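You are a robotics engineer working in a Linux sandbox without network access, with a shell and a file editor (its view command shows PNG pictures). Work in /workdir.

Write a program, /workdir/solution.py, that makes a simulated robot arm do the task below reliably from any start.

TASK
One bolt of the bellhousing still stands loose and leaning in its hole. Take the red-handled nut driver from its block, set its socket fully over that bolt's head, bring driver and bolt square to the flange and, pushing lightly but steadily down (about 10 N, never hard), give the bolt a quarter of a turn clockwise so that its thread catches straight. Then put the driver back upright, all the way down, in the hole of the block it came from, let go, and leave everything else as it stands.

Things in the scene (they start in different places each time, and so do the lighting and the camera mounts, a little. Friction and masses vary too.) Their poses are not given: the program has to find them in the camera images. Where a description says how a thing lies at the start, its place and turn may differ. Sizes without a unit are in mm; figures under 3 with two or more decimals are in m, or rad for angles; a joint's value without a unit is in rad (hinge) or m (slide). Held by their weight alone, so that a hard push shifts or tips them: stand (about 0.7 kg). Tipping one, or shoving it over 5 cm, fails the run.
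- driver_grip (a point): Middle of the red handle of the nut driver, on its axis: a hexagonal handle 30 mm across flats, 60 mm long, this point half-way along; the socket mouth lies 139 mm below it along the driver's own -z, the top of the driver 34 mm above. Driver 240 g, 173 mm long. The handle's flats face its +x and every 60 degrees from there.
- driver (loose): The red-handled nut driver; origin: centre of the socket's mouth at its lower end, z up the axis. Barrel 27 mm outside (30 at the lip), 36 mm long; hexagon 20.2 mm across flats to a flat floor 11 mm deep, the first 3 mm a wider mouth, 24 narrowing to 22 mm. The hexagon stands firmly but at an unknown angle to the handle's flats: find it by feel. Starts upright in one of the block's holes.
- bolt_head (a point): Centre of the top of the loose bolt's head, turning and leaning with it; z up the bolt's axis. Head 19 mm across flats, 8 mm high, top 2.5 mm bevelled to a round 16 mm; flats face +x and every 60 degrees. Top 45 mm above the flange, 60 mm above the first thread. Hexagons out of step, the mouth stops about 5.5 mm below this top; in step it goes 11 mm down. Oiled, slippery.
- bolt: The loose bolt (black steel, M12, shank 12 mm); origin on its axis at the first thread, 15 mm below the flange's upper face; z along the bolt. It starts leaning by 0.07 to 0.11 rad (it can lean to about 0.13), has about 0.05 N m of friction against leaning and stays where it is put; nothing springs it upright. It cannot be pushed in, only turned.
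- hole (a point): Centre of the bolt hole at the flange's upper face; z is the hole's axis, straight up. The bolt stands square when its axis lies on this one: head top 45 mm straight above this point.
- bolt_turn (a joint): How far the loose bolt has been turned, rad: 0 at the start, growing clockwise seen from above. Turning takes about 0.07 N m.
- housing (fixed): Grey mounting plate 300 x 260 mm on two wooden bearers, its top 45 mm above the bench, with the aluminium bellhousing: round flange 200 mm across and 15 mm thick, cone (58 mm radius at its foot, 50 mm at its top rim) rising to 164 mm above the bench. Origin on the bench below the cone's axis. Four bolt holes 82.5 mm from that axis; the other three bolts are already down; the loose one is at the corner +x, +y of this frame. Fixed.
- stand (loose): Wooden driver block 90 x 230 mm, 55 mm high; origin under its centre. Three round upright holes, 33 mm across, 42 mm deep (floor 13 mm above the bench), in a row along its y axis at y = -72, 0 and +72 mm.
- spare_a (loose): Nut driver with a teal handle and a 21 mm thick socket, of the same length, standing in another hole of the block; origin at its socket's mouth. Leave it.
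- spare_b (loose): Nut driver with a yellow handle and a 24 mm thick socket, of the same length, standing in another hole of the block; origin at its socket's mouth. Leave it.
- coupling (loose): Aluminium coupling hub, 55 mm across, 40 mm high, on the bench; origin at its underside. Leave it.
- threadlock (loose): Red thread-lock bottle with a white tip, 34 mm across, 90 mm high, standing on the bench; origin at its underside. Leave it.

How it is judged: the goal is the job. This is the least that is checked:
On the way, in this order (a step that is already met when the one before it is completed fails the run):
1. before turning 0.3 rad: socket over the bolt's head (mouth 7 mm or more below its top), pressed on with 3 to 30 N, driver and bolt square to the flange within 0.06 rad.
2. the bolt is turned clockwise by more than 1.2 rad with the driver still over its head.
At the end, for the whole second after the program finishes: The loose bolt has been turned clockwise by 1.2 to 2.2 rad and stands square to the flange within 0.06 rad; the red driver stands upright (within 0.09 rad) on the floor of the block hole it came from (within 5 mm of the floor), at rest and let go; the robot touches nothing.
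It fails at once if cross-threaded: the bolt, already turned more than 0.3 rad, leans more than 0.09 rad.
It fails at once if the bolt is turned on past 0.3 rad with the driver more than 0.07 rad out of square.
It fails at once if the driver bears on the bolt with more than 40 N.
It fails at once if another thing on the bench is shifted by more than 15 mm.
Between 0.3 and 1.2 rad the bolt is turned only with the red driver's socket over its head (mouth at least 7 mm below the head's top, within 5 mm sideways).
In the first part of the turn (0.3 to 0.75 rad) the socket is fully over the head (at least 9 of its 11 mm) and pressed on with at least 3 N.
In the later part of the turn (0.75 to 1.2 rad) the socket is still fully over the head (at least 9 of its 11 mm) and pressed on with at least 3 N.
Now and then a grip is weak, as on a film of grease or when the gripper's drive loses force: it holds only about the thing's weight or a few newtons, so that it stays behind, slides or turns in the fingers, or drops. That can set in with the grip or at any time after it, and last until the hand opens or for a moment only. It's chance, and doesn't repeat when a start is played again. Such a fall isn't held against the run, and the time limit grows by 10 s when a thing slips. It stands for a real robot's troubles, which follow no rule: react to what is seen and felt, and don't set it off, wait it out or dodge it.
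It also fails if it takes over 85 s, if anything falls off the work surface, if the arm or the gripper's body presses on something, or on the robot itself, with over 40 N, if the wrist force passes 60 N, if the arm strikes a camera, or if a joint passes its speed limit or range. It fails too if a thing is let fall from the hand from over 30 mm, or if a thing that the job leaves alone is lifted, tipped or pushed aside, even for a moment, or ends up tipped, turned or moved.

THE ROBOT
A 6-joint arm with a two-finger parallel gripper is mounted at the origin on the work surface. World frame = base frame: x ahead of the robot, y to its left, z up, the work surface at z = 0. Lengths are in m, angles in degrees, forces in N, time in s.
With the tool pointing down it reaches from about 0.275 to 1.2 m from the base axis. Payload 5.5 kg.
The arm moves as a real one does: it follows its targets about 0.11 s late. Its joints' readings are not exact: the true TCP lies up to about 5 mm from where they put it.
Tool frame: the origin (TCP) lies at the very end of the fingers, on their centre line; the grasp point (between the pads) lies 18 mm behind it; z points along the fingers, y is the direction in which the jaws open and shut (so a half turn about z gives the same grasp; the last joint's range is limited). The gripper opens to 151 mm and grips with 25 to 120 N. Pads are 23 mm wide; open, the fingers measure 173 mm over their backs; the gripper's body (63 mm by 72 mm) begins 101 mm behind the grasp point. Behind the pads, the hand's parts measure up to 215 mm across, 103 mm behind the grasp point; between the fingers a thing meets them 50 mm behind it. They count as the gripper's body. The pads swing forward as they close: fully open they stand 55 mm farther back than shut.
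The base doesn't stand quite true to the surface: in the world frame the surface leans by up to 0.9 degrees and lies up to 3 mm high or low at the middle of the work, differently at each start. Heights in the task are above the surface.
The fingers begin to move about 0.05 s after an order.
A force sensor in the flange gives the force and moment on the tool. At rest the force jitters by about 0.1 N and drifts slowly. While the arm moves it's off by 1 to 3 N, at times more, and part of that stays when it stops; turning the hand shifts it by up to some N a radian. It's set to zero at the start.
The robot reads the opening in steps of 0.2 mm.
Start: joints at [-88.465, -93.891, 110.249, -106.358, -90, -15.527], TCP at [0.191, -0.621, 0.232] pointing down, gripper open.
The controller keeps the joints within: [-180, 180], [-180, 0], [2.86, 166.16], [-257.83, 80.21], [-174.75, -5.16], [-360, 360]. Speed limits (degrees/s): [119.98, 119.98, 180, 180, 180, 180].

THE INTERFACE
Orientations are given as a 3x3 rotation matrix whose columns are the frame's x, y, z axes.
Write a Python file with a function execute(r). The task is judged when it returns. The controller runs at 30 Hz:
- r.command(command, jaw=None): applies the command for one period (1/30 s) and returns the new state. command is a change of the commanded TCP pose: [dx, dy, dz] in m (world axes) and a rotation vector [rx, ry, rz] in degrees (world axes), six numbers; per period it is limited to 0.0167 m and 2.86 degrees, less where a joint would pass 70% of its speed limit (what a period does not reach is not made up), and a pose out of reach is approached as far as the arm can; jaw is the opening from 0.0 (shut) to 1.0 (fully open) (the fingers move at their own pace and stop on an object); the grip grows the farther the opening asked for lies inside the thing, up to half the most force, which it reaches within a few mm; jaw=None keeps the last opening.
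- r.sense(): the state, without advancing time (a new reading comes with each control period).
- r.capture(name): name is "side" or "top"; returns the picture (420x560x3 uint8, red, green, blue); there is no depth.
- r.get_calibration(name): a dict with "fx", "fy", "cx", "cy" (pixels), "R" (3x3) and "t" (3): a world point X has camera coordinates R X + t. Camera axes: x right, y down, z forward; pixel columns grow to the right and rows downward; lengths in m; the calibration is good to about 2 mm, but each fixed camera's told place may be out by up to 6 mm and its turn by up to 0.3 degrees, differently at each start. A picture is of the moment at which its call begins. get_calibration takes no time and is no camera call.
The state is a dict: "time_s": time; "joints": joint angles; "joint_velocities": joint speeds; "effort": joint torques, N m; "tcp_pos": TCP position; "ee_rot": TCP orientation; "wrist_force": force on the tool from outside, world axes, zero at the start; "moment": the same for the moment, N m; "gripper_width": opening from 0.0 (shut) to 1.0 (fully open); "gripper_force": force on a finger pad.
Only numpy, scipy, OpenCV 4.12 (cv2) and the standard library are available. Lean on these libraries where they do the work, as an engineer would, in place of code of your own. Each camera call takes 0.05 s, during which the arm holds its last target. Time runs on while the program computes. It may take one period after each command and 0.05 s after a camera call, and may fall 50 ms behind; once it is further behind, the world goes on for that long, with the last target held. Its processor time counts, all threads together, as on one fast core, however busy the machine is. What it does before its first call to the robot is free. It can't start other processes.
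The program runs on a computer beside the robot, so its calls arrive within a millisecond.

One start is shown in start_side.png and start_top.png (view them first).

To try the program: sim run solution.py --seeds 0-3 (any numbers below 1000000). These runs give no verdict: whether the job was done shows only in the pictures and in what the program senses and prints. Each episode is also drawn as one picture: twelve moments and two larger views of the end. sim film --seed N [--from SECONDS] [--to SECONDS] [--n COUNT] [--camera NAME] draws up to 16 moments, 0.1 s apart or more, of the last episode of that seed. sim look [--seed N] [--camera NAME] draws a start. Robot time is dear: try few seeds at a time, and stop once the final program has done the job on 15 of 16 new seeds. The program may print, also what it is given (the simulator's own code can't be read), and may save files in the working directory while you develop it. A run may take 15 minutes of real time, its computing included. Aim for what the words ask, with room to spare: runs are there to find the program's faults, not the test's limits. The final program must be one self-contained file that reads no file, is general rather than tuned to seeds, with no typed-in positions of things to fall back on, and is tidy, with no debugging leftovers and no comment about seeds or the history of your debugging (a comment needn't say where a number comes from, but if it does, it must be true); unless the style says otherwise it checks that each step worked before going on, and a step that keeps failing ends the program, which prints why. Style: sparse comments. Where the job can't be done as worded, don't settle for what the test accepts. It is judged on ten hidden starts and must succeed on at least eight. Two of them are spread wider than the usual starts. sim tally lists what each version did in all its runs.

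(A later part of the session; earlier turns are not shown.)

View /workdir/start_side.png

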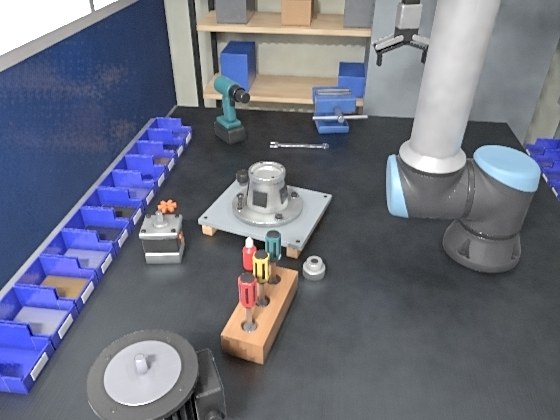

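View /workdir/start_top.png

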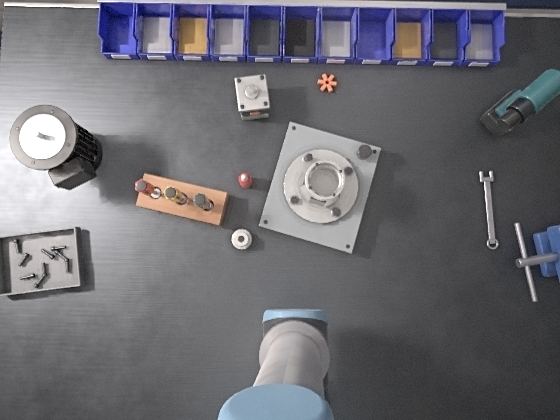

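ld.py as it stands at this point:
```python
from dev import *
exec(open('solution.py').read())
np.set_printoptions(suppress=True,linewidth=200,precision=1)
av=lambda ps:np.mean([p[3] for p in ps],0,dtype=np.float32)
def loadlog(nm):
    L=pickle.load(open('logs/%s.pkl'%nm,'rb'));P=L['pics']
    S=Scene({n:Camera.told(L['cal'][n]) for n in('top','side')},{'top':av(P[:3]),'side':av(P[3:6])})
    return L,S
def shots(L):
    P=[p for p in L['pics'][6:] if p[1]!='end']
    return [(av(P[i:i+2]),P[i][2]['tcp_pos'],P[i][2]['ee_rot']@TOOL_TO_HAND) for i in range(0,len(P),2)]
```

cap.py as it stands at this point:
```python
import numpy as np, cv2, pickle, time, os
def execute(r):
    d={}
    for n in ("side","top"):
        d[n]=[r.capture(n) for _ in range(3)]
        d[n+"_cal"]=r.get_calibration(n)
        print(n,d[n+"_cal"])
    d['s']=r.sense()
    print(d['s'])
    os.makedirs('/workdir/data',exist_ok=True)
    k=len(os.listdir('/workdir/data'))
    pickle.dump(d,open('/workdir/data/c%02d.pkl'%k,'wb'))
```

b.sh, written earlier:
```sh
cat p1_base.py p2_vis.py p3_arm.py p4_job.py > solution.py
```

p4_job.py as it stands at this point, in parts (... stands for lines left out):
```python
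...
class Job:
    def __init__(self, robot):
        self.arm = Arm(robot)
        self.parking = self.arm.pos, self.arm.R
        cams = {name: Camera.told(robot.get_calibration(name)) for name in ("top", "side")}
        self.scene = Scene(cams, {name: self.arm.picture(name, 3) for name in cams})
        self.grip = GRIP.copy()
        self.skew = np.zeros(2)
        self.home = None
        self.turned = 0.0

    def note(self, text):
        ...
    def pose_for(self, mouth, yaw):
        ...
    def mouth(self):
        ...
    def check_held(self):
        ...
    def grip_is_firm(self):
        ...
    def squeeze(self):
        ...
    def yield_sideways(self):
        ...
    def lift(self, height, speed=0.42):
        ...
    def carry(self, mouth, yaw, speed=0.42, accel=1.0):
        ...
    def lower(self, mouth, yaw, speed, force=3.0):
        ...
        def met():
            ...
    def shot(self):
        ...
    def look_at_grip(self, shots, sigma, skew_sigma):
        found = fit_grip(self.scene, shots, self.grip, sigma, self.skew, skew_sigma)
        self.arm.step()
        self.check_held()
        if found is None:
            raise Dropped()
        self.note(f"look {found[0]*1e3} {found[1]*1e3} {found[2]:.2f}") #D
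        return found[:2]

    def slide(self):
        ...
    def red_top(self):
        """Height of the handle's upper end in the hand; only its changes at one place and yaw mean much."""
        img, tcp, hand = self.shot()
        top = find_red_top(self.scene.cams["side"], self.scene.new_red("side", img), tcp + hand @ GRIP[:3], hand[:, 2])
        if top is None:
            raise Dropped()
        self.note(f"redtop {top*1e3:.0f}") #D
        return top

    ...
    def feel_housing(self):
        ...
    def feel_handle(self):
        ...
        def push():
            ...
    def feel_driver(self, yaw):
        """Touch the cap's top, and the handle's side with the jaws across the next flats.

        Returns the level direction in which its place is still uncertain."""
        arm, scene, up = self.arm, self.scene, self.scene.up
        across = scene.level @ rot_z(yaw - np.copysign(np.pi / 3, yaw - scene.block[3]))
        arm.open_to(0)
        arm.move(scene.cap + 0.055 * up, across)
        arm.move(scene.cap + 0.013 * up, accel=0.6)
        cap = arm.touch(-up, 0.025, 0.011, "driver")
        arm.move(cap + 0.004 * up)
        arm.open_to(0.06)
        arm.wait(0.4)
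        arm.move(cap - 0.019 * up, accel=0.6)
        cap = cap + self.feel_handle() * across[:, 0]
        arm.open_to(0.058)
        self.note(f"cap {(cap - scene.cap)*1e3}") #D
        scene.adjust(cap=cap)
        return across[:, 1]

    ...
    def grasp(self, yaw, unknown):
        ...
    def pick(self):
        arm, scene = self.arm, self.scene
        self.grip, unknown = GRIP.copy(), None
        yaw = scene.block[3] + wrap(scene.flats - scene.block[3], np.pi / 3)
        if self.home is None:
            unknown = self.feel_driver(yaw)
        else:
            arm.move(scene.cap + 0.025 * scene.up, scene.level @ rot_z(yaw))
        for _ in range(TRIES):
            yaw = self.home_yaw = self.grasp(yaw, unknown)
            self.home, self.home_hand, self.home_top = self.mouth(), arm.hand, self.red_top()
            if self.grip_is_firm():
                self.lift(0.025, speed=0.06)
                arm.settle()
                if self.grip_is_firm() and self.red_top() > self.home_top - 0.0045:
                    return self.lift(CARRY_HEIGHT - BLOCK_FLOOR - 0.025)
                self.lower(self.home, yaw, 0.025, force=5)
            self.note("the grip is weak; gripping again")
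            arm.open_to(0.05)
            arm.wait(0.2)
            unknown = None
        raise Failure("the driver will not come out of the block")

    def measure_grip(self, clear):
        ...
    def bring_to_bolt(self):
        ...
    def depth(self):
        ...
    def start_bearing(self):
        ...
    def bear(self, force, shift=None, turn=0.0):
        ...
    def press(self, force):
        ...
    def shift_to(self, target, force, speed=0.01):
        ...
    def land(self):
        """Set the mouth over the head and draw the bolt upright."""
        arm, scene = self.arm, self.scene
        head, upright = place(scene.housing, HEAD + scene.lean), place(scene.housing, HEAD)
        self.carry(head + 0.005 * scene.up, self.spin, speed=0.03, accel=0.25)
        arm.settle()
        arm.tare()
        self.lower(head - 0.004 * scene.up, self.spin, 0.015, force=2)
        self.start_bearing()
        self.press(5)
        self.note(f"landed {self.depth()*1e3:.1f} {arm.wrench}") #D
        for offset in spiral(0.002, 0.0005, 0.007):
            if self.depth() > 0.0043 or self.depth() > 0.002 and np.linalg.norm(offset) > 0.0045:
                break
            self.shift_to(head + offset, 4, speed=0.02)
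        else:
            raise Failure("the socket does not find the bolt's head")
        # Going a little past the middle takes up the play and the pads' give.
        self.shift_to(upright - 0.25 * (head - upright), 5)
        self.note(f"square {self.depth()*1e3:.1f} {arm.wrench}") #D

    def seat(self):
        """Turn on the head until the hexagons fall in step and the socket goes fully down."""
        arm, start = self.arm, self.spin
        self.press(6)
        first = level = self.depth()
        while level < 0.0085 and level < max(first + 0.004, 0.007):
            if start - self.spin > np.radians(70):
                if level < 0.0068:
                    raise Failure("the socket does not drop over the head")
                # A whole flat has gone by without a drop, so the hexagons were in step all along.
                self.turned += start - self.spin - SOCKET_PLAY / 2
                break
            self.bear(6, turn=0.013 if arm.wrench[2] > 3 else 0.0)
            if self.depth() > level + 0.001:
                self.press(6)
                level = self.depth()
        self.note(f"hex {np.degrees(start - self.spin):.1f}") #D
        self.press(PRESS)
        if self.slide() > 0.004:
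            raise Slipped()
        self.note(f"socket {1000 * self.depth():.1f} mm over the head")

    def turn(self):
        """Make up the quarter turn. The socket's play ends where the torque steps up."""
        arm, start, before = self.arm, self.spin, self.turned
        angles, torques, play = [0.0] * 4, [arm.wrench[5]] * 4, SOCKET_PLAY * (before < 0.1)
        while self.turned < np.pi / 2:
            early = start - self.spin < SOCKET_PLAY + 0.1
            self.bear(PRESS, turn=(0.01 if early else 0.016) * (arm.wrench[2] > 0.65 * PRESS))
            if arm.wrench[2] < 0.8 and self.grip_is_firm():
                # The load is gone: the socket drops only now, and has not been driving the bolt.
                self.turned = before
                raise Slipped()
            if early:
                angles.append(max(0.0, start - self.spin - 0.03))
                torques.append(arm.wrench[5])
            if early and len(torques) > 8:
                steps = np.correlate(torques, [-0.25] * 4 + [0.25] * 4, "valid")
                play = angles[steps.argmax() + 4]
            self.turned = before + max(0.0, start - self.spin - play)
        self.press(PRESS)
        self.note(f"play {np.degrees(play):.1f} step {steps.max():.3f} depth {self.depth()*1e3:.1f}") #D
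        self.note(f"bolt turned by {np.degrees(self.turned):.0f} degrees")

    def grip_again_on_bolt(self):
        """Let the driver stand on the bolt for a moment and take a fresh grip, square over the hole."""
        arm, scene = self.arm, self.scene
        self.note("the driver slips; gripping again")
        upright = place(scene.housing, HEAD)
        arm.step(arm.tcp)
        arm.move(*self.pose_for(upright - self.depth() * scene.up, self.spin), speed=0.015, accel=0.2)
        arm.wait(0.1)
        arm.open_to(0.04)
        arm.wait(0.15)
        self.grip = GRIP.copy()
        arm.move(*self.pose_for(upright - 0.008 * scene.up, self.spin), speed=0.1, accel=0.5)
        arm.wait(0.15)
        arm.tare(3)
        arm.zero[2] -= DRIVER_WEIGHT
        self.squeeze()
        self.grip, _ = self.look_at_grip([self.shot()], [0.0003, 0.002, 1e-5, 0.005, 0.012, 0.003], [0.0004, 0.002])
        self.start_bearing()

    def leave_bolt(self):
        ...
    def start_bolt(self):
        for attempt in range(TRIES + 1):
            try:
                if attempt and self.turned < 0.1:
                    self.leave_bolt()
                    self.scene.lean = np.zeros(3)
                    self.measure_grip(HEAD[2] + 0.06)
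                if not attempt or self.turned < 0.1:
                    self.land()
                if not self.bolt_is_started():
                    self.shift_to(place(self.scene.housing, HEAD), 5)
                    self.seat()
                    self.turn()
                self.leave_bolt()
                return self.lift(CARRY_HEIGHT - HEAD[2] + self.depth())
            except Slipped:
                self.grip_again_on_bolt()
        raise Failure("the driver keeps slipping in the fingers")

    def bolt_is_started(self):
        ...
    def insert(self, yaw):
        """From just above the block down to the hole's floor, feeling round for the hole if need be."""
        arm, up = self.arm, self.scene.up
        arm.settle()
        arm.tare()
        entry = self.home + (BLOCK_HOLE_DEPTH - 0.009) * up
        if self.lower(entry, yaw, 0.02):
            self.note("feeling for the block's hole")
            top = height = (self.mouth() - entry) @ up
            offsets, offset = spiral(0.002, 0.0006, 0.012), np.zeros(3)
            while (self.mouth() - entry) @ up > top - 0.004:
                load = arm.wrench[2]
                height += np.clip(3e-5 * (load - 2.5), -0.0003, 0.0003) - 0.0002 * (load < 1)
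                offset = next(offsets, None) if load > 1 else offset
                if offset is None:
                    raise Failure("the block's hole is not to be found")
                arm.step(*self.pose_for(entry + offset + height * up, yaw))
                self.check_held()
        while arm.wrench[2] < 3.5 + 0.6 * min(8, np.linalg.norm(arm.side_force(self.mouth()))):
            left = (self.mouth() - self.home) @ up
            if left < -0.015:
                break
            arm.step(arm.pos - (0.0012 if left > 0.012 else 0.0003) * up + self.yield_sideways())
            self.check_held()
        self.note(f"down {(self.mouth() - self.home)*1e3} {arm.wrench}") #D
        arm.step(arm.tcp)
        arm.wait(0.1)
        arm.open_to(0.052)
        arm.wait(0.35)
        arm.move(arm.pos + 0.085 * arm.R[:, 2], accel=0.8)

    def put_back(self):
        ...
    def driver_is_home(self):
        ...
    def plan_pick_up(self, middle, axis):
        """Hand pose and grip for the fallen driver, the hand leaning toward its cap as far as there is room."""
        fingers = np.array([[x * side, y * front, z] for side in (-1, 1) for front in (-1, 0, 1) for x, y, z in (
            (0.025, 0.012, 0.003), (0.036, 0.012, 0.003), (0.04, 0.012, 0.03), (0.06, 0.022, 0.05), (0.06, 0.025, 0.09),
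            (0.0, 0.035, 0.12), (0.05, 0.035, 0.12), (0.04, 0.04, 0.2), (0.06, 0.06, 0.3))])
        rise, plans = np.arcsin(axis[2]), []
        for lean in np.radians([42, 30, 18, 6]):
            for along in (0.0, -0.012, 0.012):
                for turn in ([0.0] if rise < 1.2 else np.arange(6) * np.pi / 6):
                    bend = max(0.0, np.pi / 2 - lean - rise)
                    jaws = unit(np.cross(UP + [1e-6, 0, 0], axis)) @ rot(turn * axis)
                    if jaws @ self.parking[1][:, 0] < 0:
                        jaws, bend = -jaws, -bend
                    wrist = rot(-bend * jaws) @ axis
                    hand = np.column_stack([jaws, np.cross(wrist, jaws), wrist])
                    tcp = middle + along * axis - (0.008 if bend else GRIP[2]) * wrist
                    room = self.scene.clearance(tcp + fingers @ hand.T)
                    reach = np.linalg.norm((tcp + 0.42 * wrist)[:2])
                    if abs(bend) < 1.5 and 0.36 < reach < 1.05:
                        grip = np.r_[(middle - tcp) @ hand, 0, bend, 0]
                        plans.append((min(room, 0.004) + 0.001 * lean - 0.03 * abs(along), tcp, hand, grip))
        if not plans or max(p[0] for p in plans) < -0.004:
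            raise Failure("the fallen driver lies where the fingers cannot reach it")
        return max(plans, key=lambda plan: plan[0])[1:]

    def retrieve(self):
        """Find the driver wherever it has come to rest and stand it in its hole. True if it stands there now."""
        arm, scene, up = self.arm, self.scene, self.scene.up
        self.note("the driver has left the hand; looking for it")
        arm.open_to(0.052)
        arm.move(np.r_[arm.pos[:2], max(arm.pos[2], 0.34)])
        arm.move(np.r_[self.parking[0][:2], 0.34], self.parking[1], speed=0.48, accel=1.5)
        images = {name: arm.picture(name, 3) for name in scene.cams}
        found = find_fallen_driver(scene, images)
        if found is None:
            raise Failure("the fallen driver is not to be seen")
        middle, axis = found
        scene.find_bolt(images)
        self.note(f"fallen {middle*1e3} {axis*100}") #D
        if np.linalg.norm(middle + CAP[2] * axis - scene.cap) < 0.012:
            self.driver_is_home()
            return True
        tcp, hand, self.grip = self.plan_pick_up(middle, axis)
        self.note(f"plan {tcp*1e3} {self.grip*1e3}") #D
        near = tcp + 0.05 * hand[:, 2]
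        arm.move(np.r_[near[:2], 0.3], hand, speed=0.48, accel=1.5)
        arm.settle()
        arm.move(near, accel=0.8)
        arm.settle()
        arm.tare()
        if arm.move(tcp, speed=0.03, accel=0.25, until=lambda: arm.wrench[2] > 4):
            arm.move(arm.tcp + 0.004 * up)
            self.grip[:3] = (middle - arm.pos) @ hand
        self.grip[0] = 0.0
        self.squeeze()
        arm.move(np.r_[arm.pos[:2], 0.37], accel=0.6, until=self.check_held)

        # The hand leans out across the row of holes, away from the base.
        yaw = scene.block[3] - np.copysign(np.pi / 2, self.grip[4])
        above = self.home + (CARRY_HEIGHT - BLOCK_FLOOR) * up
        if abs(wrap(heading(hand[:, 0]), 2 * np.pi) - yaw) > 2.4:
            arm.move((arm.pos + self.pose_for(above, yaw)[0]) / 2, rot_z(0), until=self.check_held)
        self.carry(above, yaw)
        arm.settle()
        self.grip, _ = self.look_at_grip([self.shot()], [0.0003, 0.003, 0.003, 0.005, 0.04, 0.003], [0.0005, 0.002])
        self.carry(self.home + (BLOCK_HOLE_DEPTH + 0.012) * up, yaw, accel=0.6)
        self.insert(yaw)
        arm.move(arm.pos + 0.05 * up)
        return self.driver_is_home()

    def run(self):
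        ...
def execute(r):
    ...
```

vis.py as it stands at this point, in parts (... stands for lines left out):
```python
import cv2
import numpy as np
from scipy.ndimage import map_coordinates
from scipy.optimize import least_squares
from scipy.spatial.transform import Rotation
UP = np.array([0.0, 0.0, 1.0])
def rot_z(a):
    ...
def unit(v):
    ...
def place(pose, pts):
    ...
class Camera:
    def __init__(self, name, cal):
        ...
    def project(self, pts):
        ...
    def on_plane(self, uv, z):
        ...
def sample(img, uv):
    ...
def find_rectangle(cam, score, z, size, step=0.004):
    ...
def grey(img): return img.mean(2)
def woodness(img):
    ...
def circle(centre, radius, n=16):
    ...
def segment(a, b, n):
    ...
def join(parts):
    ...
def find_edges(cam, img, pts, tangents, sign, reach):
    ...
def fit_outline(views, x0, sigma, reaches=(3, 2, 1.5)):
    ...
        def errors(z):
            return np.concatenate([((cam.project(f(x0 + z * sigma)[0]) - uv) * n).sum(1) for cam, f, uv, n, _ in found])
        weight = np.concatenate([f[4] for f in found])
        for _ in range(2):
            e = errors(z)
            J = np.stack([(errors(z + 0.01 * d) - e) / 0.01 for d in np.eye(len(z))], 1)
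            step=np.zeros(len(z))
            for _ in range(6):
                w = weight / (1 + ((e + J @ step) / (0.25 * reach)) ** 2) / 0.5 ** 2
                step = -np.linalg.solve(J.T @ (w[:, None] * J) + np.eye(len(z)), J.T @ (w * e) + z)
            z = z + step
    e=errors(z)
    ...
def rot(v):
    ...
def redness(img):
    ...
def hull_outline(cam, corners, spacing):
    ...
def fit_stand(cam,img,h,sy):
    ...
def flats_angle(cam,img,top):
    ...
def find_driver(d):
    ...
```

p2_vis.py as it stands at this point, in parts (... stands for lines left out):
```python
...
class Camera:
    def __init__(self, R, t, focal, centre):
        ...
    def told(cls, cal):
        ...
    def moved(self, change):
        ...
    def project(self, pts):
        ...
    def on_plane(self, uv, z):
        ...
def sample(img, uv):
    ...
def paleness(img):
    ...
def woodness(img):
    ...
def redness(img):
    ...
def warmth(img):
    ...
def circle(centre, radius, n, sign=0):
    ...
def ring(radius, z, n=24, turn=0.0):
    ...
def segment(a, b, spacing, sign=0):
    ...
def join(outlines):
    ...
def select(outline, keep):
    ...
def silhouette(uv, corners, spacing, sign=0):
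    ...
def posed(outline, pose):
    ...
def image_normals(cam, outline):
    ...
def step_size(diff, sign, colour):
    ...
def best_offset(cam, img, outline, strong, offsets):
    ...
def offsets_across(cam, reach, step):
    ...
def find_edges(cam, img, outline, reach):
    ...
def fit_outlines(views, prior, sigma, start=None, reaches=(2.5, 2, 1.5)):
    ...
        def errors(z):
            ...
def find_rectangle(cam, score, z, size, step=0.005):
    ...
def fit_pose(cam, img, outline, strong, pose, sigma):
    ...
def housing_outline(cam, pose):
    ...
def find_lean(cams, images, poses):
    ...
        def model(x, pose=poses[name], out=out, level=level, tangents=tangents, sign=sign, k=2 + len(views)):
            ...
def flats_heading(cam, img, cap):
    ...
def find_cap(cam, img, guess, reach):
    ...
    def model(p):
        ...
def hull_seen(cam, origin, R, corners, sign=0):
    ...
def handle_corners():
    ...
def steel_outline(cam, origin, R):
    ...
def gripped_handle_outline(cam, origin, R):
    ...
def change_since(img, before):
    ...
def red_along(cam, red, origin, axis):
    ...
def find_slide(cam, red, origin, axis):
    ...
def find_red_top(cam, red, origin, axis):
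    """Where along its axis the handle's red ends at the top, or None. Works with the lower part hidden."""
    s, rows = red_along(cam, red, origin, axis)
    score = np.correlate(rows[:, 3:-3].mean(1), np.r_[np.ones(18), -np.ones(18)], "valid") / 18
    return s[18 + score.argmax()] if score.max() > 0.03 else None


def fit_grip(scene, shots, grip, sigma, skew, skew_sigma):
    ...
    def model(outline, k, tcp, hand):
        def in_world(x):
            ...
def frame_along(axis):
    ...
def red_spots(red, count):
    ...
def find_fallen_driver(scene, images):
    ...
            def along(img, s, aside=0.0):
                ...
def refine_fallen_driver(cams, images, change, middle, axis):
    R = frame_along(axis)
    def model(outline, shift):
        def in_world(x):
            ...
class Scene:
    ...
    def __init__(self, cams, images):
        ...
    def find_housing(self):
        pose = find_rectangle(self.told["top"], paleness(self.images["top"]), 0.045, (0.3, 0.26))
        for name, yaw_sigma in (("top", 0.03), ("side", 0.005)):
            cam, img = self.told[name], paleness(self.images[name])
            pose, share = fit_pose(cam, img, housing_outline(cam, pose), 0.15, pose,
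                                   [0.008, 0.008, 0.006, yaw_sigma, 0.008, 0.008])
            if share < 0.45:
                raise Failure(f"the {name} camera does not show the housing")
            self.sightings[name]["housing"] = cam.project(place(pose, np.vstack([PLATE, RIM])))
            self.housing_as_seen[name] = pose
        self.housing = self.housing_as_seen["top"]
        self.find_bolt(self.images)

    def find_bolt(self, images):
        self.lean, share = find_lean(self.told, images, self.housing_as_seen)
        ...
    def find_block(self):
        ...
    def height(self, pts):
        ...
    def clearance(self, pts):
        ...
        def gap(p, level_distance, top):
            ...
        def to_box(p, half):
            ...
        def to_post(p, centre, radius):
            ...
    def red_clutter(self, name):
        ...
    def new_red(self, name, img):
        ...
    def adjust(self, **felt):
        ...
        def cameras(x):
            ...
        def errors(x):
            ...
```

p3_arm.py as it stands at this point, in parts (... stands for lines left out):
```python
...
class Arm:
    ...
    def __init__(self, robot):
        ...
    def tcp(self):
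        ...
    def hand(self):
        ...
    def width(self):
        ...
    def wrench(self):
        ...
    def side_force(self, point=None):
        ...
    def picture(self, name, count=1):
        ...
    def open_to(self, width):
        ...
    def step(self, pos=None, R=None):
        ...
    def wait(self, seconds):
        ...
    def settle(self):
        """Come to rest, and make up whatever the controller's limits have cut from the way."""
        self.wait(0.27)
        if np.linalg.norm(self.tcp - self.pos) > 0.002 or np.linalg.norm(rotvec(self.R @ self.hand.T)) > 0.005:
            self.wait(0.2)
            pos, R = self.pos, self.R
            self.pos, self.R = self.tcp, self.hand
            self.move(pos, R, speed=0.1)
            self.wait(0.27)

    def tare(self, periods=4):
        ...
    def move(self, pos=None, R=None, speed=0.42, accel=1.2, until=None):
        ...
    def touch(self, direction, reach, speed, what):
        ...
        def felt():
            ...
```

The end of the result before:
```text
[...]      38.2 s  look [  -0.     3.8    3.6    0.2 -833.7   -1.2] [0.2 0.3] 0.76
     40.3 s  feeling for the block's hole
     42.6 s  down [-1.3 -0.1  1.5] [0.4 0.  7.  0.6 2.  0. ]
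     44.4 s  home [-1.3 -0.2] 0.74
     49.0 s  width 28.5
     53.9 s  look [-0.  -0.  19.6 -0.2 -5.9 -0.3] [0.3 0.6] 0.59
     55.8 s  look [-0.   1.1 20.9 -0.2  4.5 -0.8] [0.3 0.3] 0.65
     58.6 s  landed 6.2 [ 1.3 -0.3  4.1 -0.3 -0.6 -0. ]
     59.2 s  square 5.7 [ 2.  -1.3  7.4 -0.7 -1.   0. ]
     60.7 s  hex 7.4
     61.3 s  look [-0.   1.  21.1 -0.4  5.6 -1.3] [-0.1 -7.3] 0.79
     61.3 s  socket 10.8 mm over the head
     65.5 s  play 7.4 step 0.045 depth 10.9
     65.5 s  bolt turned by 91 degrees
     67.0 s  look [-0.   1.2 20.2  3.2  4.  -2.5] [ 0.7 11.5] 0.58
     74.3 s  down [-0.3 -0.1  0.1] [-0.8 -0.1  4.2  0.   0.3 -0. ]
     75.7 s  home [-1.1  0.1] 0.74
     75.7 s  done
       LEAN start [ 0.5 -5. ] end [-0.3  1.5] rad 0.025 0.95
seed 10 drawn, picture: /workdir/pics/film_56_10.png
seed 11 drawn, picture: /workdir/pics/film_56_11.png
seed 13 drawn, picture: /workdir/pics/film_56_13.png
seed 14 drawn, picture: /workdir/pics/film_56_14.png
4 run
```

```bash
cd /workdir; sim film --seed 11 --from 38.4 --to 63 --n 16 --camera side; cat > t19.py <<'E'
from ld import *
import sys
ims=[]
for nm in sys.argv[1:]:
    L,S=loadlog(nm);N=L['notes'];S.adjust(rim=N['felt_rim'],cap=N['felt_cap'])
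    P=[p for p in L['pics'] if p[1]=='the'][:6];I={'top':av(P[:3]),'side':av(P[3:])}
    t=time.time();m,a=find_fallen_driver(S,I);print(m*1e3,a*100,time.time()-t)
    for n,c in S.cams.items():
        R=frame_along(a);o=join([steel_outline(c,m,R),hull_seen(c,m,R,handle_corners())])
        ims.append(view(I[n],c.project(m-.04*a),80,3,[c.project(m+o[0]@R.T)]))
sheet(ims,4,'t')
E
python3 t19.py 5ac78 cd1fd 0636e 2b471
```

View /workdir/pics/t.png

```text
picture: /workdir/pics/part_0_11.png
[738.2 -53.   15.6] [ 76.4 -64.5   0.3] 0.1524808406829834
[579.1 320.7  19.4] [16.2 98.6  3.6] 0.1937119960784912
[380.9 128.6  29.5] [-23.8 -84.4 -48.1] 0.17877745628356934
[504.2  27.   19.3] [-68.4  72.9   1. ] 0.13342523574829102
```

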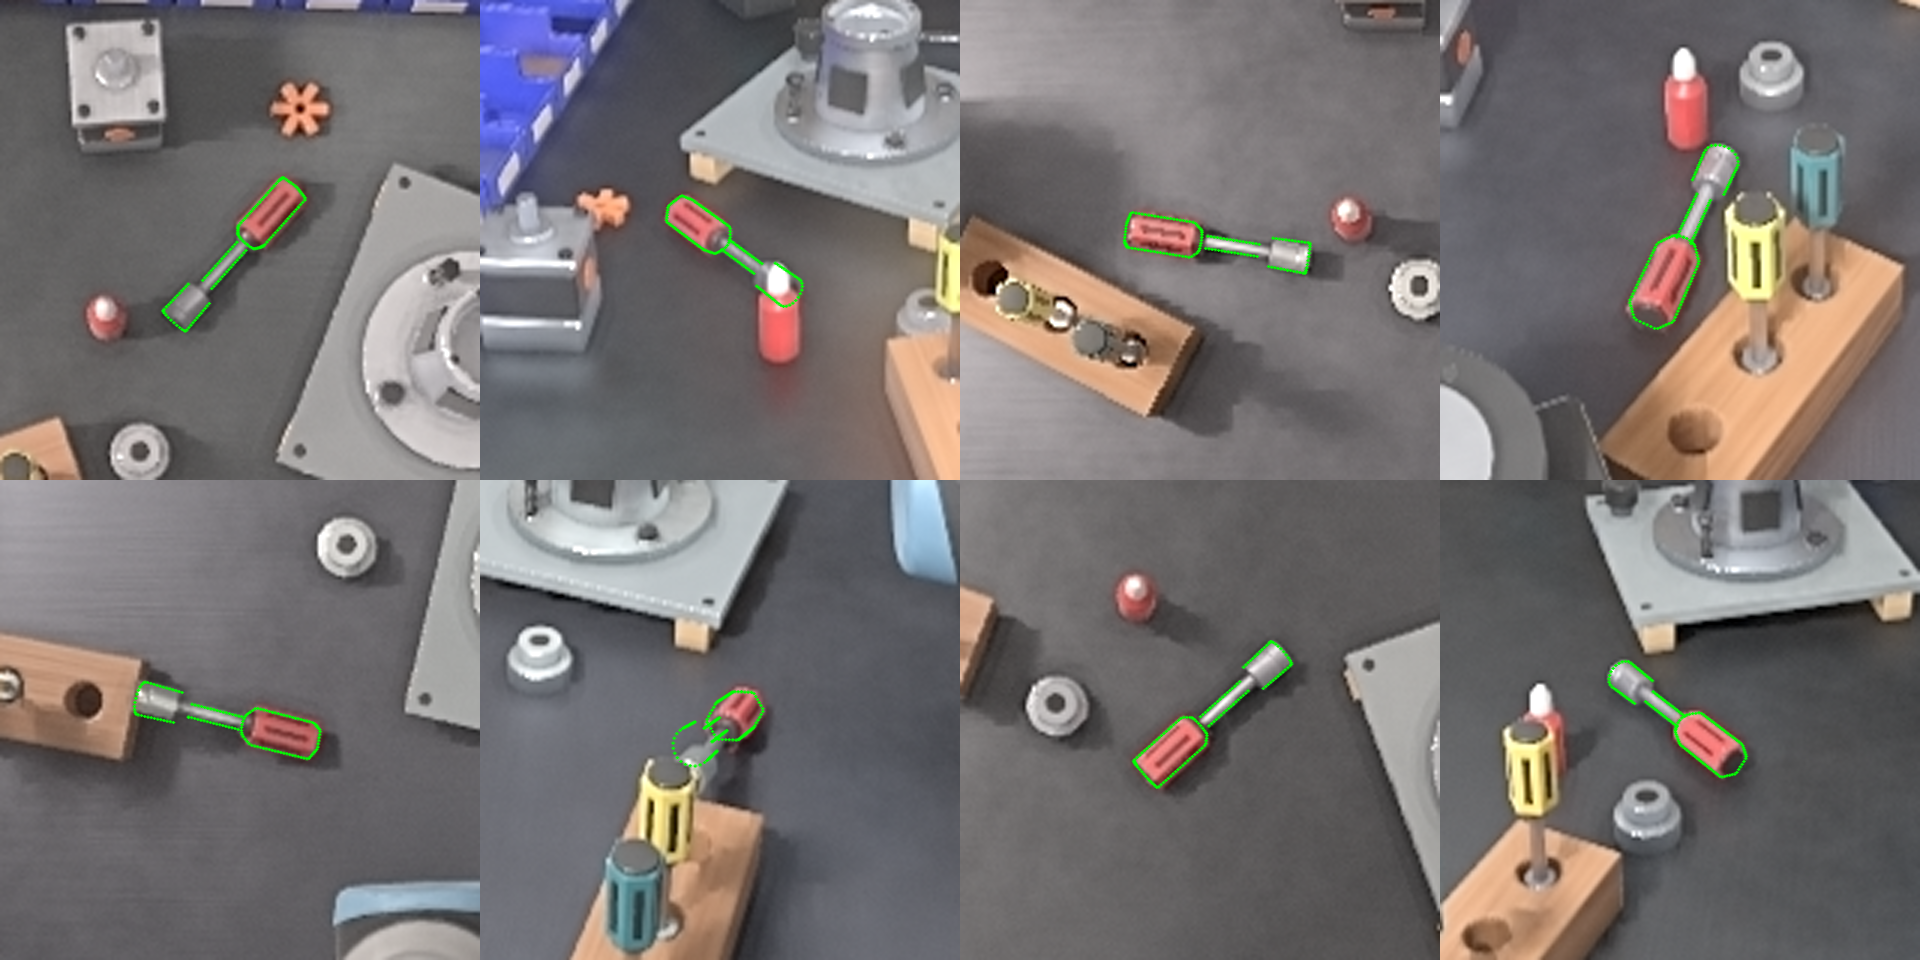

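View /workdir/pics/part_0_11.png

```bash
cd /workdir; cat > t20.py <<'E'
from ld import *
for nm in('5ac78','cd1fd','2b471'):
    log=pickle.load(open('logs/%s.pkl'%nm,'rb'))['log'];seg=[l for l in log if l['tag']=='plan']
    for l in seg[::20]: print(nm,round(l['time_s'],1),l['tcp_pos']*1e3,l['joints'],round(l['gripper_width']*151,1),l['wrist_force'])
E
python3 t20.py
```

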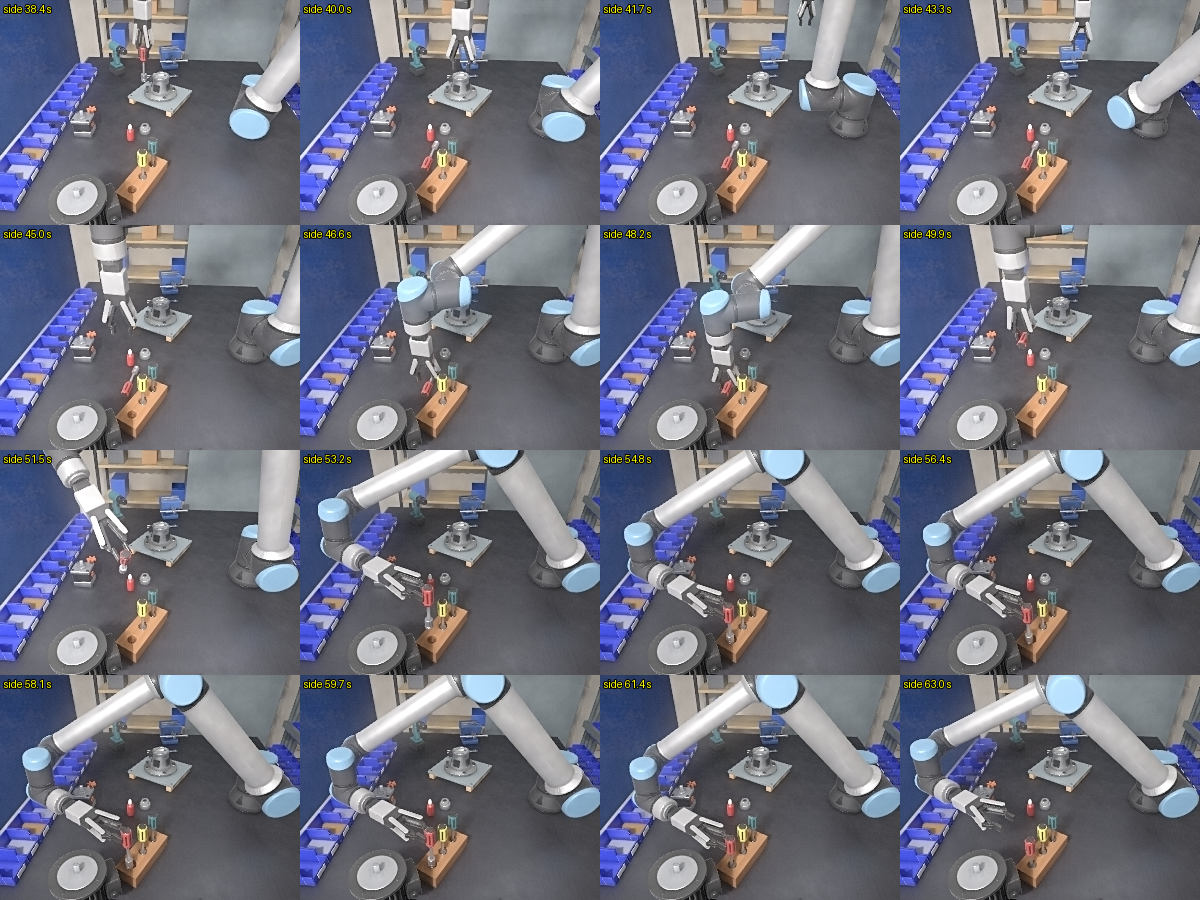

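```text
5ac78 24.5 [ 190.7 -621.4  340. ] [-88.5 -95.8 101.  -95.1 -90.  -15.5] 52.0 [-0.1 -0.2 -0. ]
5ac78 25.1 [ 341.1 -471.2  329.3] [-70.4 -99.2 104.1 -90.3 -91.5  -6.2] 52.0 [-0.6 -0.7 -0.9]
5ac78 25.8 [ 563.9 -247.4  313.5] [-40.8 -91.2  97.7 -84.4 -89.   10.2] 52.0 [-0.3 -0.9  1.1]
5ac78 26.5 [745.5 -63.9 299.9] [-21.5 -75.7  81.7 -79.  -84.3  18. ] 52.0 [ 1.1 -0.2  0.1]
5ac78 27.1 [748.7 -61.5 243.9] [-21.3 -74.7  86.1 -84.4 -84.2  18.1] 52.0 [-0.5 -1.5  3.4]
5ac78 27.8 [747.7 -61.2  58.9] [ -21.3  -68.7   97.8 -102.   -84.2   18.1] 52.0 [-0.4 -1.5 -0.2]
5ac78 28.5 [747.1 -60.5  51.3] [ -21.2  -68.4   98.3 -102.8  -84.2   18.1] 52.0 [-0.3 -1.3  0.6]
5ac78 29.1 [742.4 -56.5  32.3] [ -21.1  -68.    99.8 -104.8  -84.2   18.2] 52.0 [-0.2 -1.2  0.6]
5ac78 29.8 [737.6 -52.5  13.2] [ -20.9  -67.4  101.3 -106.8  -84.2   18.4] 52.0 [-0.3 -1.1  1. ]
5ac78 30.5 [736.7 -51.5   8.5] [ -20.9  -67.3  101.6 -107.4  -84.1   18.4] 30.1 [-1.6 -1.4  9.7]
5ac78 31.1 [735.9 -51.3  49.6] [ -20.9  -69.4   99.8 -103.4  -84.1   18.4] 29.9 [ 0.4 -0.8 -4.6]
5ac78 31.8 [736.8 -51.5 282.6] [-20.9 -76.5  84.5 -81.  -84.1  18.4] 29.9 [-0.5 -2.  -0.9]
5ac78 32.5 [730.9 -46.5 369.4] [-20.1 -77.8  77.3 -73.  -85.3  21.5] 29.9 [ 0.2 -3.  -2.4]
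5ac78 33.1 [634.4  47.5 370.1] [  -2.   -81.5   82.9  -70.  -105.1   77.7] 29.9 [-2.1  0.1 -0.8]
5ac78 33.8 [527.3 151.5 370.1] [  11.1  -70.6   76.7  -44.1 -108.5  140.1] 29.9 [ 0.7  0.1 -2.3]
5ac78 34.5 [447.2 228.9 370.5] [ 12.9 -63.9  76.5 -30.6 -97.3 177.3] 29.9 [ 0.1  0.7 -2.6]
cd1fd 42.1 [ 190.7 -621.4  340. ] [-88.5 -95.8 101.  -95.1 -90.  -15.5] 52.0 [-0.3  0.2  0.3]
cd1fd 42.8 [ 271.8 -425.7  332. ] [ -77.4 -111.5  113.7  -93.5  -90.3    1. ] 52.0 [-1.   1.4 -0. ]
cd1fd 43.5 [ 391.7 -134.8  319.5] [ -41.3 -121.6  120.4  -90.8  -92.4   45.2] 52.0 [-1.8  0.  -1.5]
cd1fd 44.1 [511.1 156.1 307.5] [   1.8 -105.8  112.1  -95.6  -94.9   96.4] 52.0 [-0.7  0.4 -0.9]
cd1fd 44.8 [579.8 325.  299.9] [ 17.4 -91.3 100.5 -96.4 -95.4 116.8] 52.0 [-0.9  0.7  0.3]
cd1fd 45.5 [580.5 325.3 187.8] [  17.4  -88.5  109.3 -108.2  -95.4  116.9] 52.0 [-1.7  1.7  3.9]
cd1fd 46.1 [579.6 325.   61.1] [  17.4  -82.5  117.2 -121.9  -95.4  116.9] 52.0 [-0.8  0.9  0.9]
cd1fd 46.8 [579.7 324.1  51.8] [  17.3  -82.   117.7 -123.   -95.4  116.8] 52.0 [-1.2  0.7  0.9]
cd1fd 47.5 [579.3 322.   31.9] [  17.2  -80.9  118.8 -125.3  -95.4  116.6] 52.0 [-1.4  0.9  0.6]
cd1fd 48.1 [578.9 320.   12.4] [  17.   -79.7  119.9 -127.5  -95.4  116.5] 52.0 [-1.2  0.8 -0. ]
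cd1fd 48.8 [579.6 320.   12.1] [  17.   -79.6  119.9 -127.6  -95.4  116.5] 28.1 [-2.6  0.6 10.5]
cd1fd 49.5 [578.7 319.8  96.3] [  17.   -84.8  115.6 -118.   -95.4  116.4] 27.9 [-1.   0.3 -2.5]
cd1fd 50.1 [579.2 320.  327.5] [ 17.  -92.   98.4 -93.7 -95.4 116.5] 27.9 [-0.6  1.2 -2. ]
cd1fd 50.8 [573.8 335.6 369. ] [ 13.4 -92.2  94.  -87.3 -87.2 106.7] 27.9 [-0.8  0.2 -1.6]
cd1fd 51.5 [552.1 408.5 366.4] [  3.1 -80.2  87.  -62.  -59.3  57.7] 27.9 [ 1.6 -3.1 -4.9]
cd1fd 52.1 [532.7 475.4 363.5] [  7.5 -57.3  71.9 -27.3 -55.2   9.1] 27.9 [  4.6  -0.5 -10.5]
2b471 27.3 [ 190.7 -621.4  340. ] [-88.5 -95.8 101.  -95.1 -90.  -15.5] 52.0 [ 0.2  0.  -0.3]
2b471 27.9 [ 277.1 -425.9  329. ] [ -81.4 -119.7  121.4 -103.   -84.8  -15.2] 52.0 [-1.5 -0.1 -0.1]
2b471 28.6 [ 394.9 -158.5  312. ] [ -40.9 -139.3  137.  -116.4  -95.    13. ] 52.0 [ 0.5 -0.6 -0.5]
2b471 29.3 [455.7 -20.6 303.2] [  -2.3 -128.5  138.3 -127.9 -116.1   40.6] 52.0 [ 0.5 -0.5  0.4]
2b471 29.9 [465.8   2.8 302.3] [   3.1 -125.8  138.  -129.4 -119.4   44.5] 52.0 [ 0.5 -0.8  0.7]
2b471 30.6 [484.9  47.5 299.9] [  12.1 -120.4  137.  -131.6 -124.9   50.9] 52.0 [ 0.7 -0.8  0.7]
2b471 31.3 [486.   47.7 182.7] [  12.1 -112.7  146.5 -148.8 -124.9   50.9] 52.0 [-0.1  1.8  1.3]
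2b471 31.9 [484.8  47.4  50.4] [  12.1  -94.4  154.6 -175.1 -124.9   50.9] 52.0 [ 0.6 -0.3  0.5]
2b471 32.6 [489.2  43.   43.7] [  11.2  -92.8  154.8 -177.5 -124.6   49.9] 52.0 [ 0.8 -0.4  0.6]
2b471 33.3 [498.2  33.4  29.1] [   9.4  -89.2  155.2 -182.6 -123.8   48. ] 52.0 [ 0.8 -0.6  0.7]
2b471 33.9 [507.1  23.9  14.7] [   7.6  -85.6  155.4 -187.5 -123.    46.1] 52.0 [ 0.7 -0.4  0.3]
2b471 34.6 [508.2  23.   13.8] [   7.5  -85.3  155.4 -188.  -122.9   45.9] 30.1 [-0.4  0.4  6.5]
2b471 35.3 [507.8  23.1  87.6] [   7.5  -99.2  152.3 -170.8 -122.9   45.9] 30.1 [ 0.6  0.9 -5.2]
2b471 35.9 [508.1  23.2 320.1] [   7.5 -120.   135.3 -133.  -122.9   45.9] 30.1 [-0.  -1.2 -1.4]
2b471 36.6 [518.9  50.8 368.5] [   6.2 -118.1  124.7 -118.2 -116.7   45. ] 30.1 [-1.3 -0.7 -1.4]
2b471 37.3 [584.8 211.5 366.1] [  1.7 -88.9  90.  -75.5 -87.2  30.8] 30.1 [-0.1 -0.4 -2. ]
2b471 37.9 [628.7 318.5 363. ] [  3.2 -64.8  66.3 -46.7 -74.2  15.9] 30.1 [ 0.3  0.3 -2.3]
```

```bash
cd /workdir; python3 - <<'E'
s=open('p4_job.py').read()
def rep(a,b):
    global s
    assert s.count(a)==1,(a,s.count(a))
    s=s.replace(a,b)
rep('''        self.home = None
        self.turned = 0.0
''','''        self.grip_width = HANDLE_READING
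        self.home = self.home_yaw = self.home_hand = self.home_top = None
        self.spot = self.spin = self.give = self.sunk = None
        self.turned = 0.0
''')
rep('''        if found is None:
            raise Dropped()
        self.note(f"look''','''        if found is None:
            self.note("the side camera does not show the driver; going by feel")
            return self.grip.copy(), self.skew
        self.note(f"look''')
rep('''        if top is None:
            raise Dropped()
''','')
rep('''        arm.move(scene.cap + 0.055 * up, across)
''','''        arm.move(scene.cap + 0.055 * up, across)
        arm.settle()
''')
rep('''            arm.move(scene.cap + 0.025 * scene.up, scene.level @ rot_z(yaw))
        for _ in range(TRIES):''','''            arm.move(scene.cap + 0.055 * scene.up, scene.level @ rot_z(yaw))
            arm.settle()
        for attempt in range(TRIES):''')
rep("self.red_top() > self.home_top - 0.0045:","self.home_top - self.red_top() < 0.0045 + 0.002 * attempt:")
rep('''        self.press(6)
        first = level''','''        self.shift_to(place(self.scene.housing, HEAD), 5)
        self.press(6)
        self.note(f"side {arm.side_force(self.mouth())}") #D
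        if self.turned < 0.1 and np.linalg.norm(arm.side_force(self.mouth())) > 5:
            raise Slipped()
        first = level''')
rep('''                    self.shift_to(place(self.scene.housing, HEAD), 5)
                    self.seat()''','''                    self.seat()''')
rep('"""Turn on the head until','"""Stand the bolt square, then turn on the head until')
rep("        # Going a little past the middle takes up the play and the pads' give.","        # Going a little past the middle first takes up the play and the pads' give.")
a=s.index('    def turn(self)');b=s.index('    def grip_again_on_bolt')
s=s[:a]+'''    def torque(self, force, turn=0.0):
        readings = []
        for _ in range(4):
            self.bear(force, turn=turn)
            readings.append(self.arm.wrench[5])
        return np.mean(readings)

    def turn(self):
        """Make up the quarter turn. The socket's play ends where the torque steps up."""
        arm, start, before = self.arm, self.spin, self.turned
        angles, torques, play, step = [0.0] * 4, [self.torque(PRESS)] * 4, SOCKET_PLAY, 0.0
        while self.turned < np.pi / 2:
            early = start - self.spin < SOCKET_PLAY + 0.1
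            self.bear(PRESS, turn=(0.01 if early else 0.016) * (arm.wrench[2] > 0.65 * PRESS))
            if arm.wrench[2] < 0.8 and self.grip_is_firm():
                # The load is gone: the socket drops only now, and has not been driving the bolt.
                self.turned = before
                raise Slipped()
            if early:
                angles.append(max(0.0, start - self.spin - 0.03))
                torques.append(arm.wrench[5])
            if early and len(torques) > 8:
                steps = np.correlate(torques, [-0.25] * 4 + [0.25] * 4, "valid")
                play, step = angles[steps.argmax() + 4], steps.max()
            self.turned = before + max(0.0, start - self.spin - play)
        driving = self.torque(PRESS)
        self.torque(PRESS, turn=-0.015)
        release = driving - self.torque(PRESS)
        self.note(f"play {np.degrees(play):.1f} step {step:.3f} release {release:.3f} depth {self.depth()*1e3:.1f}") #D
        if step < 0.025 and release < 0.04:
            self.turned = before
            raise Slipped()
        self.note(f"bolt turned by {np.degrees(self.turned):.0f} degrees")

'''+s[b:]
rep('''        for _ in range(6):
            self.bear(4, turn=-0.012)
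        for _ in range(20):
            self.bear(-12)
''','''        for force in [0] * 6 + [-12] * 19:
            self.bear(force)
''')
a=s.index('        while arm.wrench[2] < 3.5 + 0.6');b=s.index('        self.note(f"down')
s=s[:a]+'''        blocked = 0
        while (left := (self.mouth() - self.home) @ up) > -0.015:
            resisted = arm.wrench[2] > 3.5 + 0.6 * min(8, np.linalg.norm(arm.side_force(self.mouth())))
            blocked += resisted
            if resisted and left < 0.009 or blocked > 40:
                break
            drop = -0.0001 if resisted else 0.0012 if left > 0.014 and not blocked else 0.0003
            arm.step(arm.pos - drop * up + self.yield_sideways())
            self.check_held()
        if left > 0.025:
            raise Failure("the driver jams in the block's hole")
'''+s[b:]
rep("tcp + 0.42 * wrist","tcp + 0.47 * wrist")
rep("0.36 < reach < 1.05","0.33 < reach < 1.05")
rep("min(room, 0.004) + 0.001 * lean - 0.03 * abs(along)","min(room, 0.002) + 0.002 * lean - 0.02 * abs(along)")
rep('''        scene.find_bolt(images)
''','''        lean, share = find_lean(scene.told, images, scene.housing_as_seen)
        if share > 0.75:
            scene.lean = lean
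''')
open('p4_job.py','w').write(s)
s=open('p2_vis.py').read()
rep('''        self.find_bolt(self.images)

    def find_bolt(self, images):
        self.lean, share = find_lean(self.told, images, self.housing_as_seen)''','''        self.lean, share = find_lean(self.told, self.images, self.housing_as_seen)''')
rep("    return s[18 + score.argmax()] if score.max() > 0.03 else None","    return s[18 + score.argmax()]")
rep("ends at the top, or None. Works","ends at the top. Works")
open('p2_vis.py','w').write(s)
s=open('p3_arm.py').read()
rep("self.tcp - self.pos) > 0.002","self.tcp - self.pos) > 0.0012")
open('p3_arm.py','w').write(s)
E
echo '{"5ac78":["land",0,2.0,99,1],"cd1fd":["leave_bolt",0,0.7,99,1],"2b471":["put_back",0.3,2.5,99,0],"0636e":["lift",1.45,0,0.4,0]}' > scn.json
sh b.sh; sim run inj.py --seeds 10,11,13,14 | grep -v -e close -e redtop -e drawn; sim run cap.py --seeds 100-139 | tail -1; sim tally | tail -12
```

```text
seed 10: ran (65.6 s, 0.33 s of it while the program computed)
  peaks (forces smoothed over 0.04 s; joint_speed as a share of its limit): {'wrist_N': 19.92, 'joint_speed': 0.43}
  printed:
    LOG 5ac78
    SCN ['land', 0, 2.0, 99, 1]
      9.7 s  housing felt [ 0.8 -7.   3.5]
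     16.0 s  cap [1.1 2.  4.4]
     19.0 s  width 28.5
     23.8 s  look [ 0.   0.4 20.2  0.1  1.8 -0.9] [-0.9  1.5] 0.76
     25.7 s  look [ 0.1  1.9 21.1  0.1  4.5 -1.1] [-0.9  1.5] 0.82
     25.7   >>> loosened
     27.4 s  landed -4.2 [-0.2 -0.2  4.2 -0.1  0.   0. ]
     32.4 s  square 3.9 [-0.1 -0.2 -0.8  0.1 -0.1 -0. ]
     34.2 s  the driver slips; gripping again
     35.6 s  look [-0.   2.1 18.6 -0.1  3.3 -0.5] [-0.7  1.6] 0.88
     37.1 s  look [-0.1  2.2 19.4 -0.8  2.4 -0.9] [0. 8.] 0.88
     38.4 s  look [-0.   2.5 18.2 -0.1 -3.8 -1.1] [-0.6  2.2] 0.83
     40.3 s  look [ -0.1   2.   18.4  -0.9 -10.8   0.3] [ 0.4 -0.4] 0.76
     42.5 s  landed 5.1 [-0.8  0.5  5.2  0.3  0.5  0. ]
     42.5 s  square 5.0 [-0.7  0.6  5.2  0.2  0.5 -0. ]
     42.7 s  side [-0.8  0.4 -0. ]
     45.3 s  hex 37.2
     45.8 s  look [ -0.1   2.1  18.3  -0.4 -10.8   1.6] [ 0.2 -4. ] 0.88
     45.8 s  socket 10.3 mm over the head
     50.6 s  play 12.6 step 0.052 release 0.069 depth 10.3
     50.6 s  bolt turned by 90 degrees
     52.1 s  look [ -0.1   1.9  18.3  -1.1 -10.2   1.2] [0.7 5.8] 0.71
     60.3 s  down [ 0.2 -0.1  0.5] [-0.8 -0.6  6.6 -0.2  0.6  0. ]
     61.7 s  home [0.8 0.2] 0.84
     61.7 s  done
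       LEAN start [0. 0.] end [-0.3 -0.4] rad 0.008 0.98
seed 11: ran (53.69 s, 0.36 s of it while the program computed)
  peaks (forces smoothed over 0.04 s; joint_speed as a share of its limit): {'wrist_N': 20.68, 'joint_speed': 0.48}
  printed:
    LOG cd1fd
    SCN ['leave_bolt', 0, 0.7, 99, 1]
     10.0 s  housing felt [-1.3 -5.7 -0.8]
     16.5 s  cap [5.5 3.4 4.4]
     19.5 s  width 28.5
     24.8 s  look [-0.  -0.4 22.5  0.3 -4.7 -1.3] [-0.   2.3] 0.62
     26.6 s  look [ 0.   1.4 21.1  0.2  1.9 -1.5] [0.  2.2] 0.72
     29.8 s  landed 10.4 [ 0.4  1.2  5.8  0.5 -0.2  0. ]
     30.6 s  square 10.6 [-0.4 -0.5  4.5 -0.5  0.3 -0. ]
     30.9 s  side [ 0.4  0.6 -0. ]
     30.9 s  hex 0.0
     31.4 s  look [ 0.   1.3 21.5 -0.1  2.8 -1.4] [ 0.1 -2.4] 0.72
     31.4 s  socket 10.8 mm over the head
     36.0 s  play 7.4 step 0.042 release 0.075 depth 10.8
     36.0 s  bolt turned by 91 degrees
     36.0   >>> loosened
     37.5 s  look [ 0.   1.2  5.4  0.4  3.  -1.2] [1.  5.1] 0.81
     37.7 s  the driver slips; gripping again
     39.2 s  look [-0.  -1.8 18.6  0.1  5.3  0.4] [0.1 2.2] 0.80
     40.7 s  look [-0.  -1.8 18.  -0.   5.9  1.2] [-0.2  0.1] 0.86
     48.5 s  down [-0.2 -0.1  0.5] [-1.   0.1  6.7 -0.1  0.5 -0. ]
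     49.9 s  home [-0.6  0.7] 0.86
     49.9 s  done
       LEAN start [-0.  -5.8] end [-1.  -0.6] rad 0.019 1.0
seed 13: stopped at 85.00 s: out of time (85.0 s, 0.63 s of it while the program computed)
  peaks (forces smoothed over 0.04 s; joint_speed as a share of its limit): {'wrist_N': 18.7, 'joint_speed': 0.7}
  printed:
    LOG 0636e
    SCN ['lift', 1.45, 0, 0.4, 0]
     10.3 s  housing felt [-0.5 -7.3 -1. ]
     16.1 s  cap [0.3 0.1 4.6]
     19.5 s  width 28.5
     21.4   >>> loosened
     22.0 s  the driver has left the hand; looking for it
     24.3 s  fallen [415.  111.4  29. ] [-11.  -88.5 -45.2]
     24.3 s  plan [415.7 116.7  23. ] [  -0.     0.     8.     0.  1306.9    0. ]
     35.0 s  look [   0.   -21.5   15.9    0.  1264.1   -0.2] [-0.  -0.1] 0.26
     41.1 s  down [  2.2  -0.8 -15.1] [-0.   0.   0.4  0.   0.1  0. ]
     43.0 s  home [ 4.  -0.1] 0.00
     43.0 s  the driver has left the hand; looking for it
     46.1 s  fallen [406.  297.7  90.2] [ 84.6 -14.   51.5]
     46.1 s  plan [400.7 298.5  84.3] [  0.  -0.   8.   0. 297.   0.]
     58.8 s  look [  0.   -7.4   8.4   0.1 304.1  -0.3] [ 0.2 -0. ] 0.62
     60.8 s  feeling for the block's hole
     63.8 s  down [-0.4  3.1  5.2] [-0.2 -0.5  4.8 -0.1  0.7  0.1]
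     65.6 s  home [ 0.1 -0.8] 0.68
     69.6 s  width 28.5
     74.3 s  look [-0.  -0.6 18.2 -1.2 -9.4  2.7] [-0.1 -4.8] 0.73
     76.2 s  look [ 0.   1.1 21.7 -1.2 -0.3  2.6] [-0.1 -5.6] 0.74
     78.2 s  landed 4.7 [-0.1  1.1  5.4  0.7  0.1  0. ]
     79.1 s  square 5.3 [ 1.1 -1.9  5.7 -0.9 -0.6  0. ]
     79.5 s  side [ 0.7  0.4 -0. ]
     81.7 s  hex 27.6
     82.3 s  look [ 0.   1.1 21.1 -0.7 -0.6  2.2] [ 0.3 -2.8] 0.87
     82.3 s  socket 10.6 mm over the head
seed 14: ran (75.95 s, 0.43 s of it while the program computed)
  peaks (forces smoothed over 0.04 s; joint_speed as a share of its limit): {'wrist_N': 19.02, 'joint_speed': 0.62}
  printed:
    LOG 2b471
    SCN ['put_back', 0.3, 2.5, 99, 0]
     10.1 s  housing felt [ -1.7 -10.4   0.1]
     16.6 s  cap [4.3 1.3 3.3]
     19.6 s  width 28.5
     24.5 s  look [ 0.   0.1 19.7  0.  -6.  -0.9] [-0.4  1.6] 0.69
     26.4 s  look [ 0.   1.5 21.4  0.   0.9 -1.4] [-0.3  1.1] 0.72
     28.3 s  landed 3.9 [ 0.5 -0.7  5.  -0.4 -0.5 -0. ]
     29.5 s  square 5.5 [ 0.8 -1.8  6.4 -0.8 -0.6  0. ]
     29.8 s  side [ 0.8 -0.1 -0. ]
     33.3 s  hex 56.6
     33.8 s  look [ 0.   1.6 22.8  0.1  2.1 -1.4] [-0.1 -3.6] 0.69
     33.8 s  socket 10.8 mm over the head
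     38.4 s  play 8.0 step 0.038 release 0.075 depth 10.9
     38.4 s  bolt turned by 90 degrees
     39.9 s  look [ 0.1  1.4 22.1 -0.2  0.7 -0.6] [-0.5 -2.9] 0.79
     41.0   >>> loosened
     49.1 s  down [  0.   -0.1 -15.3] [ 0.6 -0.   0.1 -0.   0.   0. ]
     50.5 s  home [5.2 1.1] 0.32
     50.5 s  the driver has left the hand; looking for it
     53.9 s  fallen [622.7 163.1  18.1] [30.8 95.1  0.8]
     53.9 s  plan [622.4 162.3  10.1] [    0.      0.      8.      0.  -1457.9     0. ]
     64.7 s  look [   -0.      4.2     2.8     0.2 -1467.9    -1.3] [-0.1  1.5] 0.92
     66.8 s  feeling for the block's hole
     69.8 s  down [-1.7  0.6  0.8] [ 0.3  0.4  6.1  0.8  2.2 -0.1]
     71.7 s  home [-1.9  0.9] 0.74
     71.7 s  done
       LEAN start [0.2 1.1] end [0.2 0.9] rad 0.016 0.98
4 run
40 run
version 1, cap.py: 52 runs, on seeds 0-11,100-139; peak wrist force 0 N, highest fall 0 mm, largest shift of a thing to be left alone 0 mm
version 2, ex1.py: 1 runs, on seeds 5; peak wrist force 7 N, highest fall 0 mm, largest shift of a thing to be left alone 347 mm
version 3, ex1.py: 1 runs, on seeds 5; peak wrist force 7 N, highest fall 0 mm, largest shift of a thing to be left alone 347 mm
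version 4, ex2.py: 2 runs, on seeds 0-1; peak wrist force 34 N, highest fall 0 mm, largest shift of a thing to be left alone 0 mm
version 5, run.py: 2 runs, on seeds 0-1; peak wrist force 24 N, highest fall 0 mm, largest shift of a thing to be left alone 2 mm
version 6, run.py: 10 runs, on seeds 2-7; peak wrist force 23 N, highest fall 0 mm, largest shift of a thing to be left alone 559 mm
version 7, run.py: 4 runs, on seeds 2-3,5,7; peak wrist force 20 N, highest fall 0 mm, largest shift of a thing to be left alone 445 mm
version 8, ex3.py: 4 runs, on seeds 2-3,5,7; peak wrist force 20 N, highest fall 0 mm, largest shift of a thing to be left alone 678 mm
version 9, run.py: 12 runs, on seeds 2-3,8-17; peak wrist force 21 N, highest fall 0 mm, largest shift of a thing to be left alone 2 mm
version 10, inj.py: 12 runs, on seeds 10-11,13-14; peak wrist force 21 N, highest fall 195 mm, largest shift of a thing to be left alone 448 mm
The program as it stands hasn't run.
```

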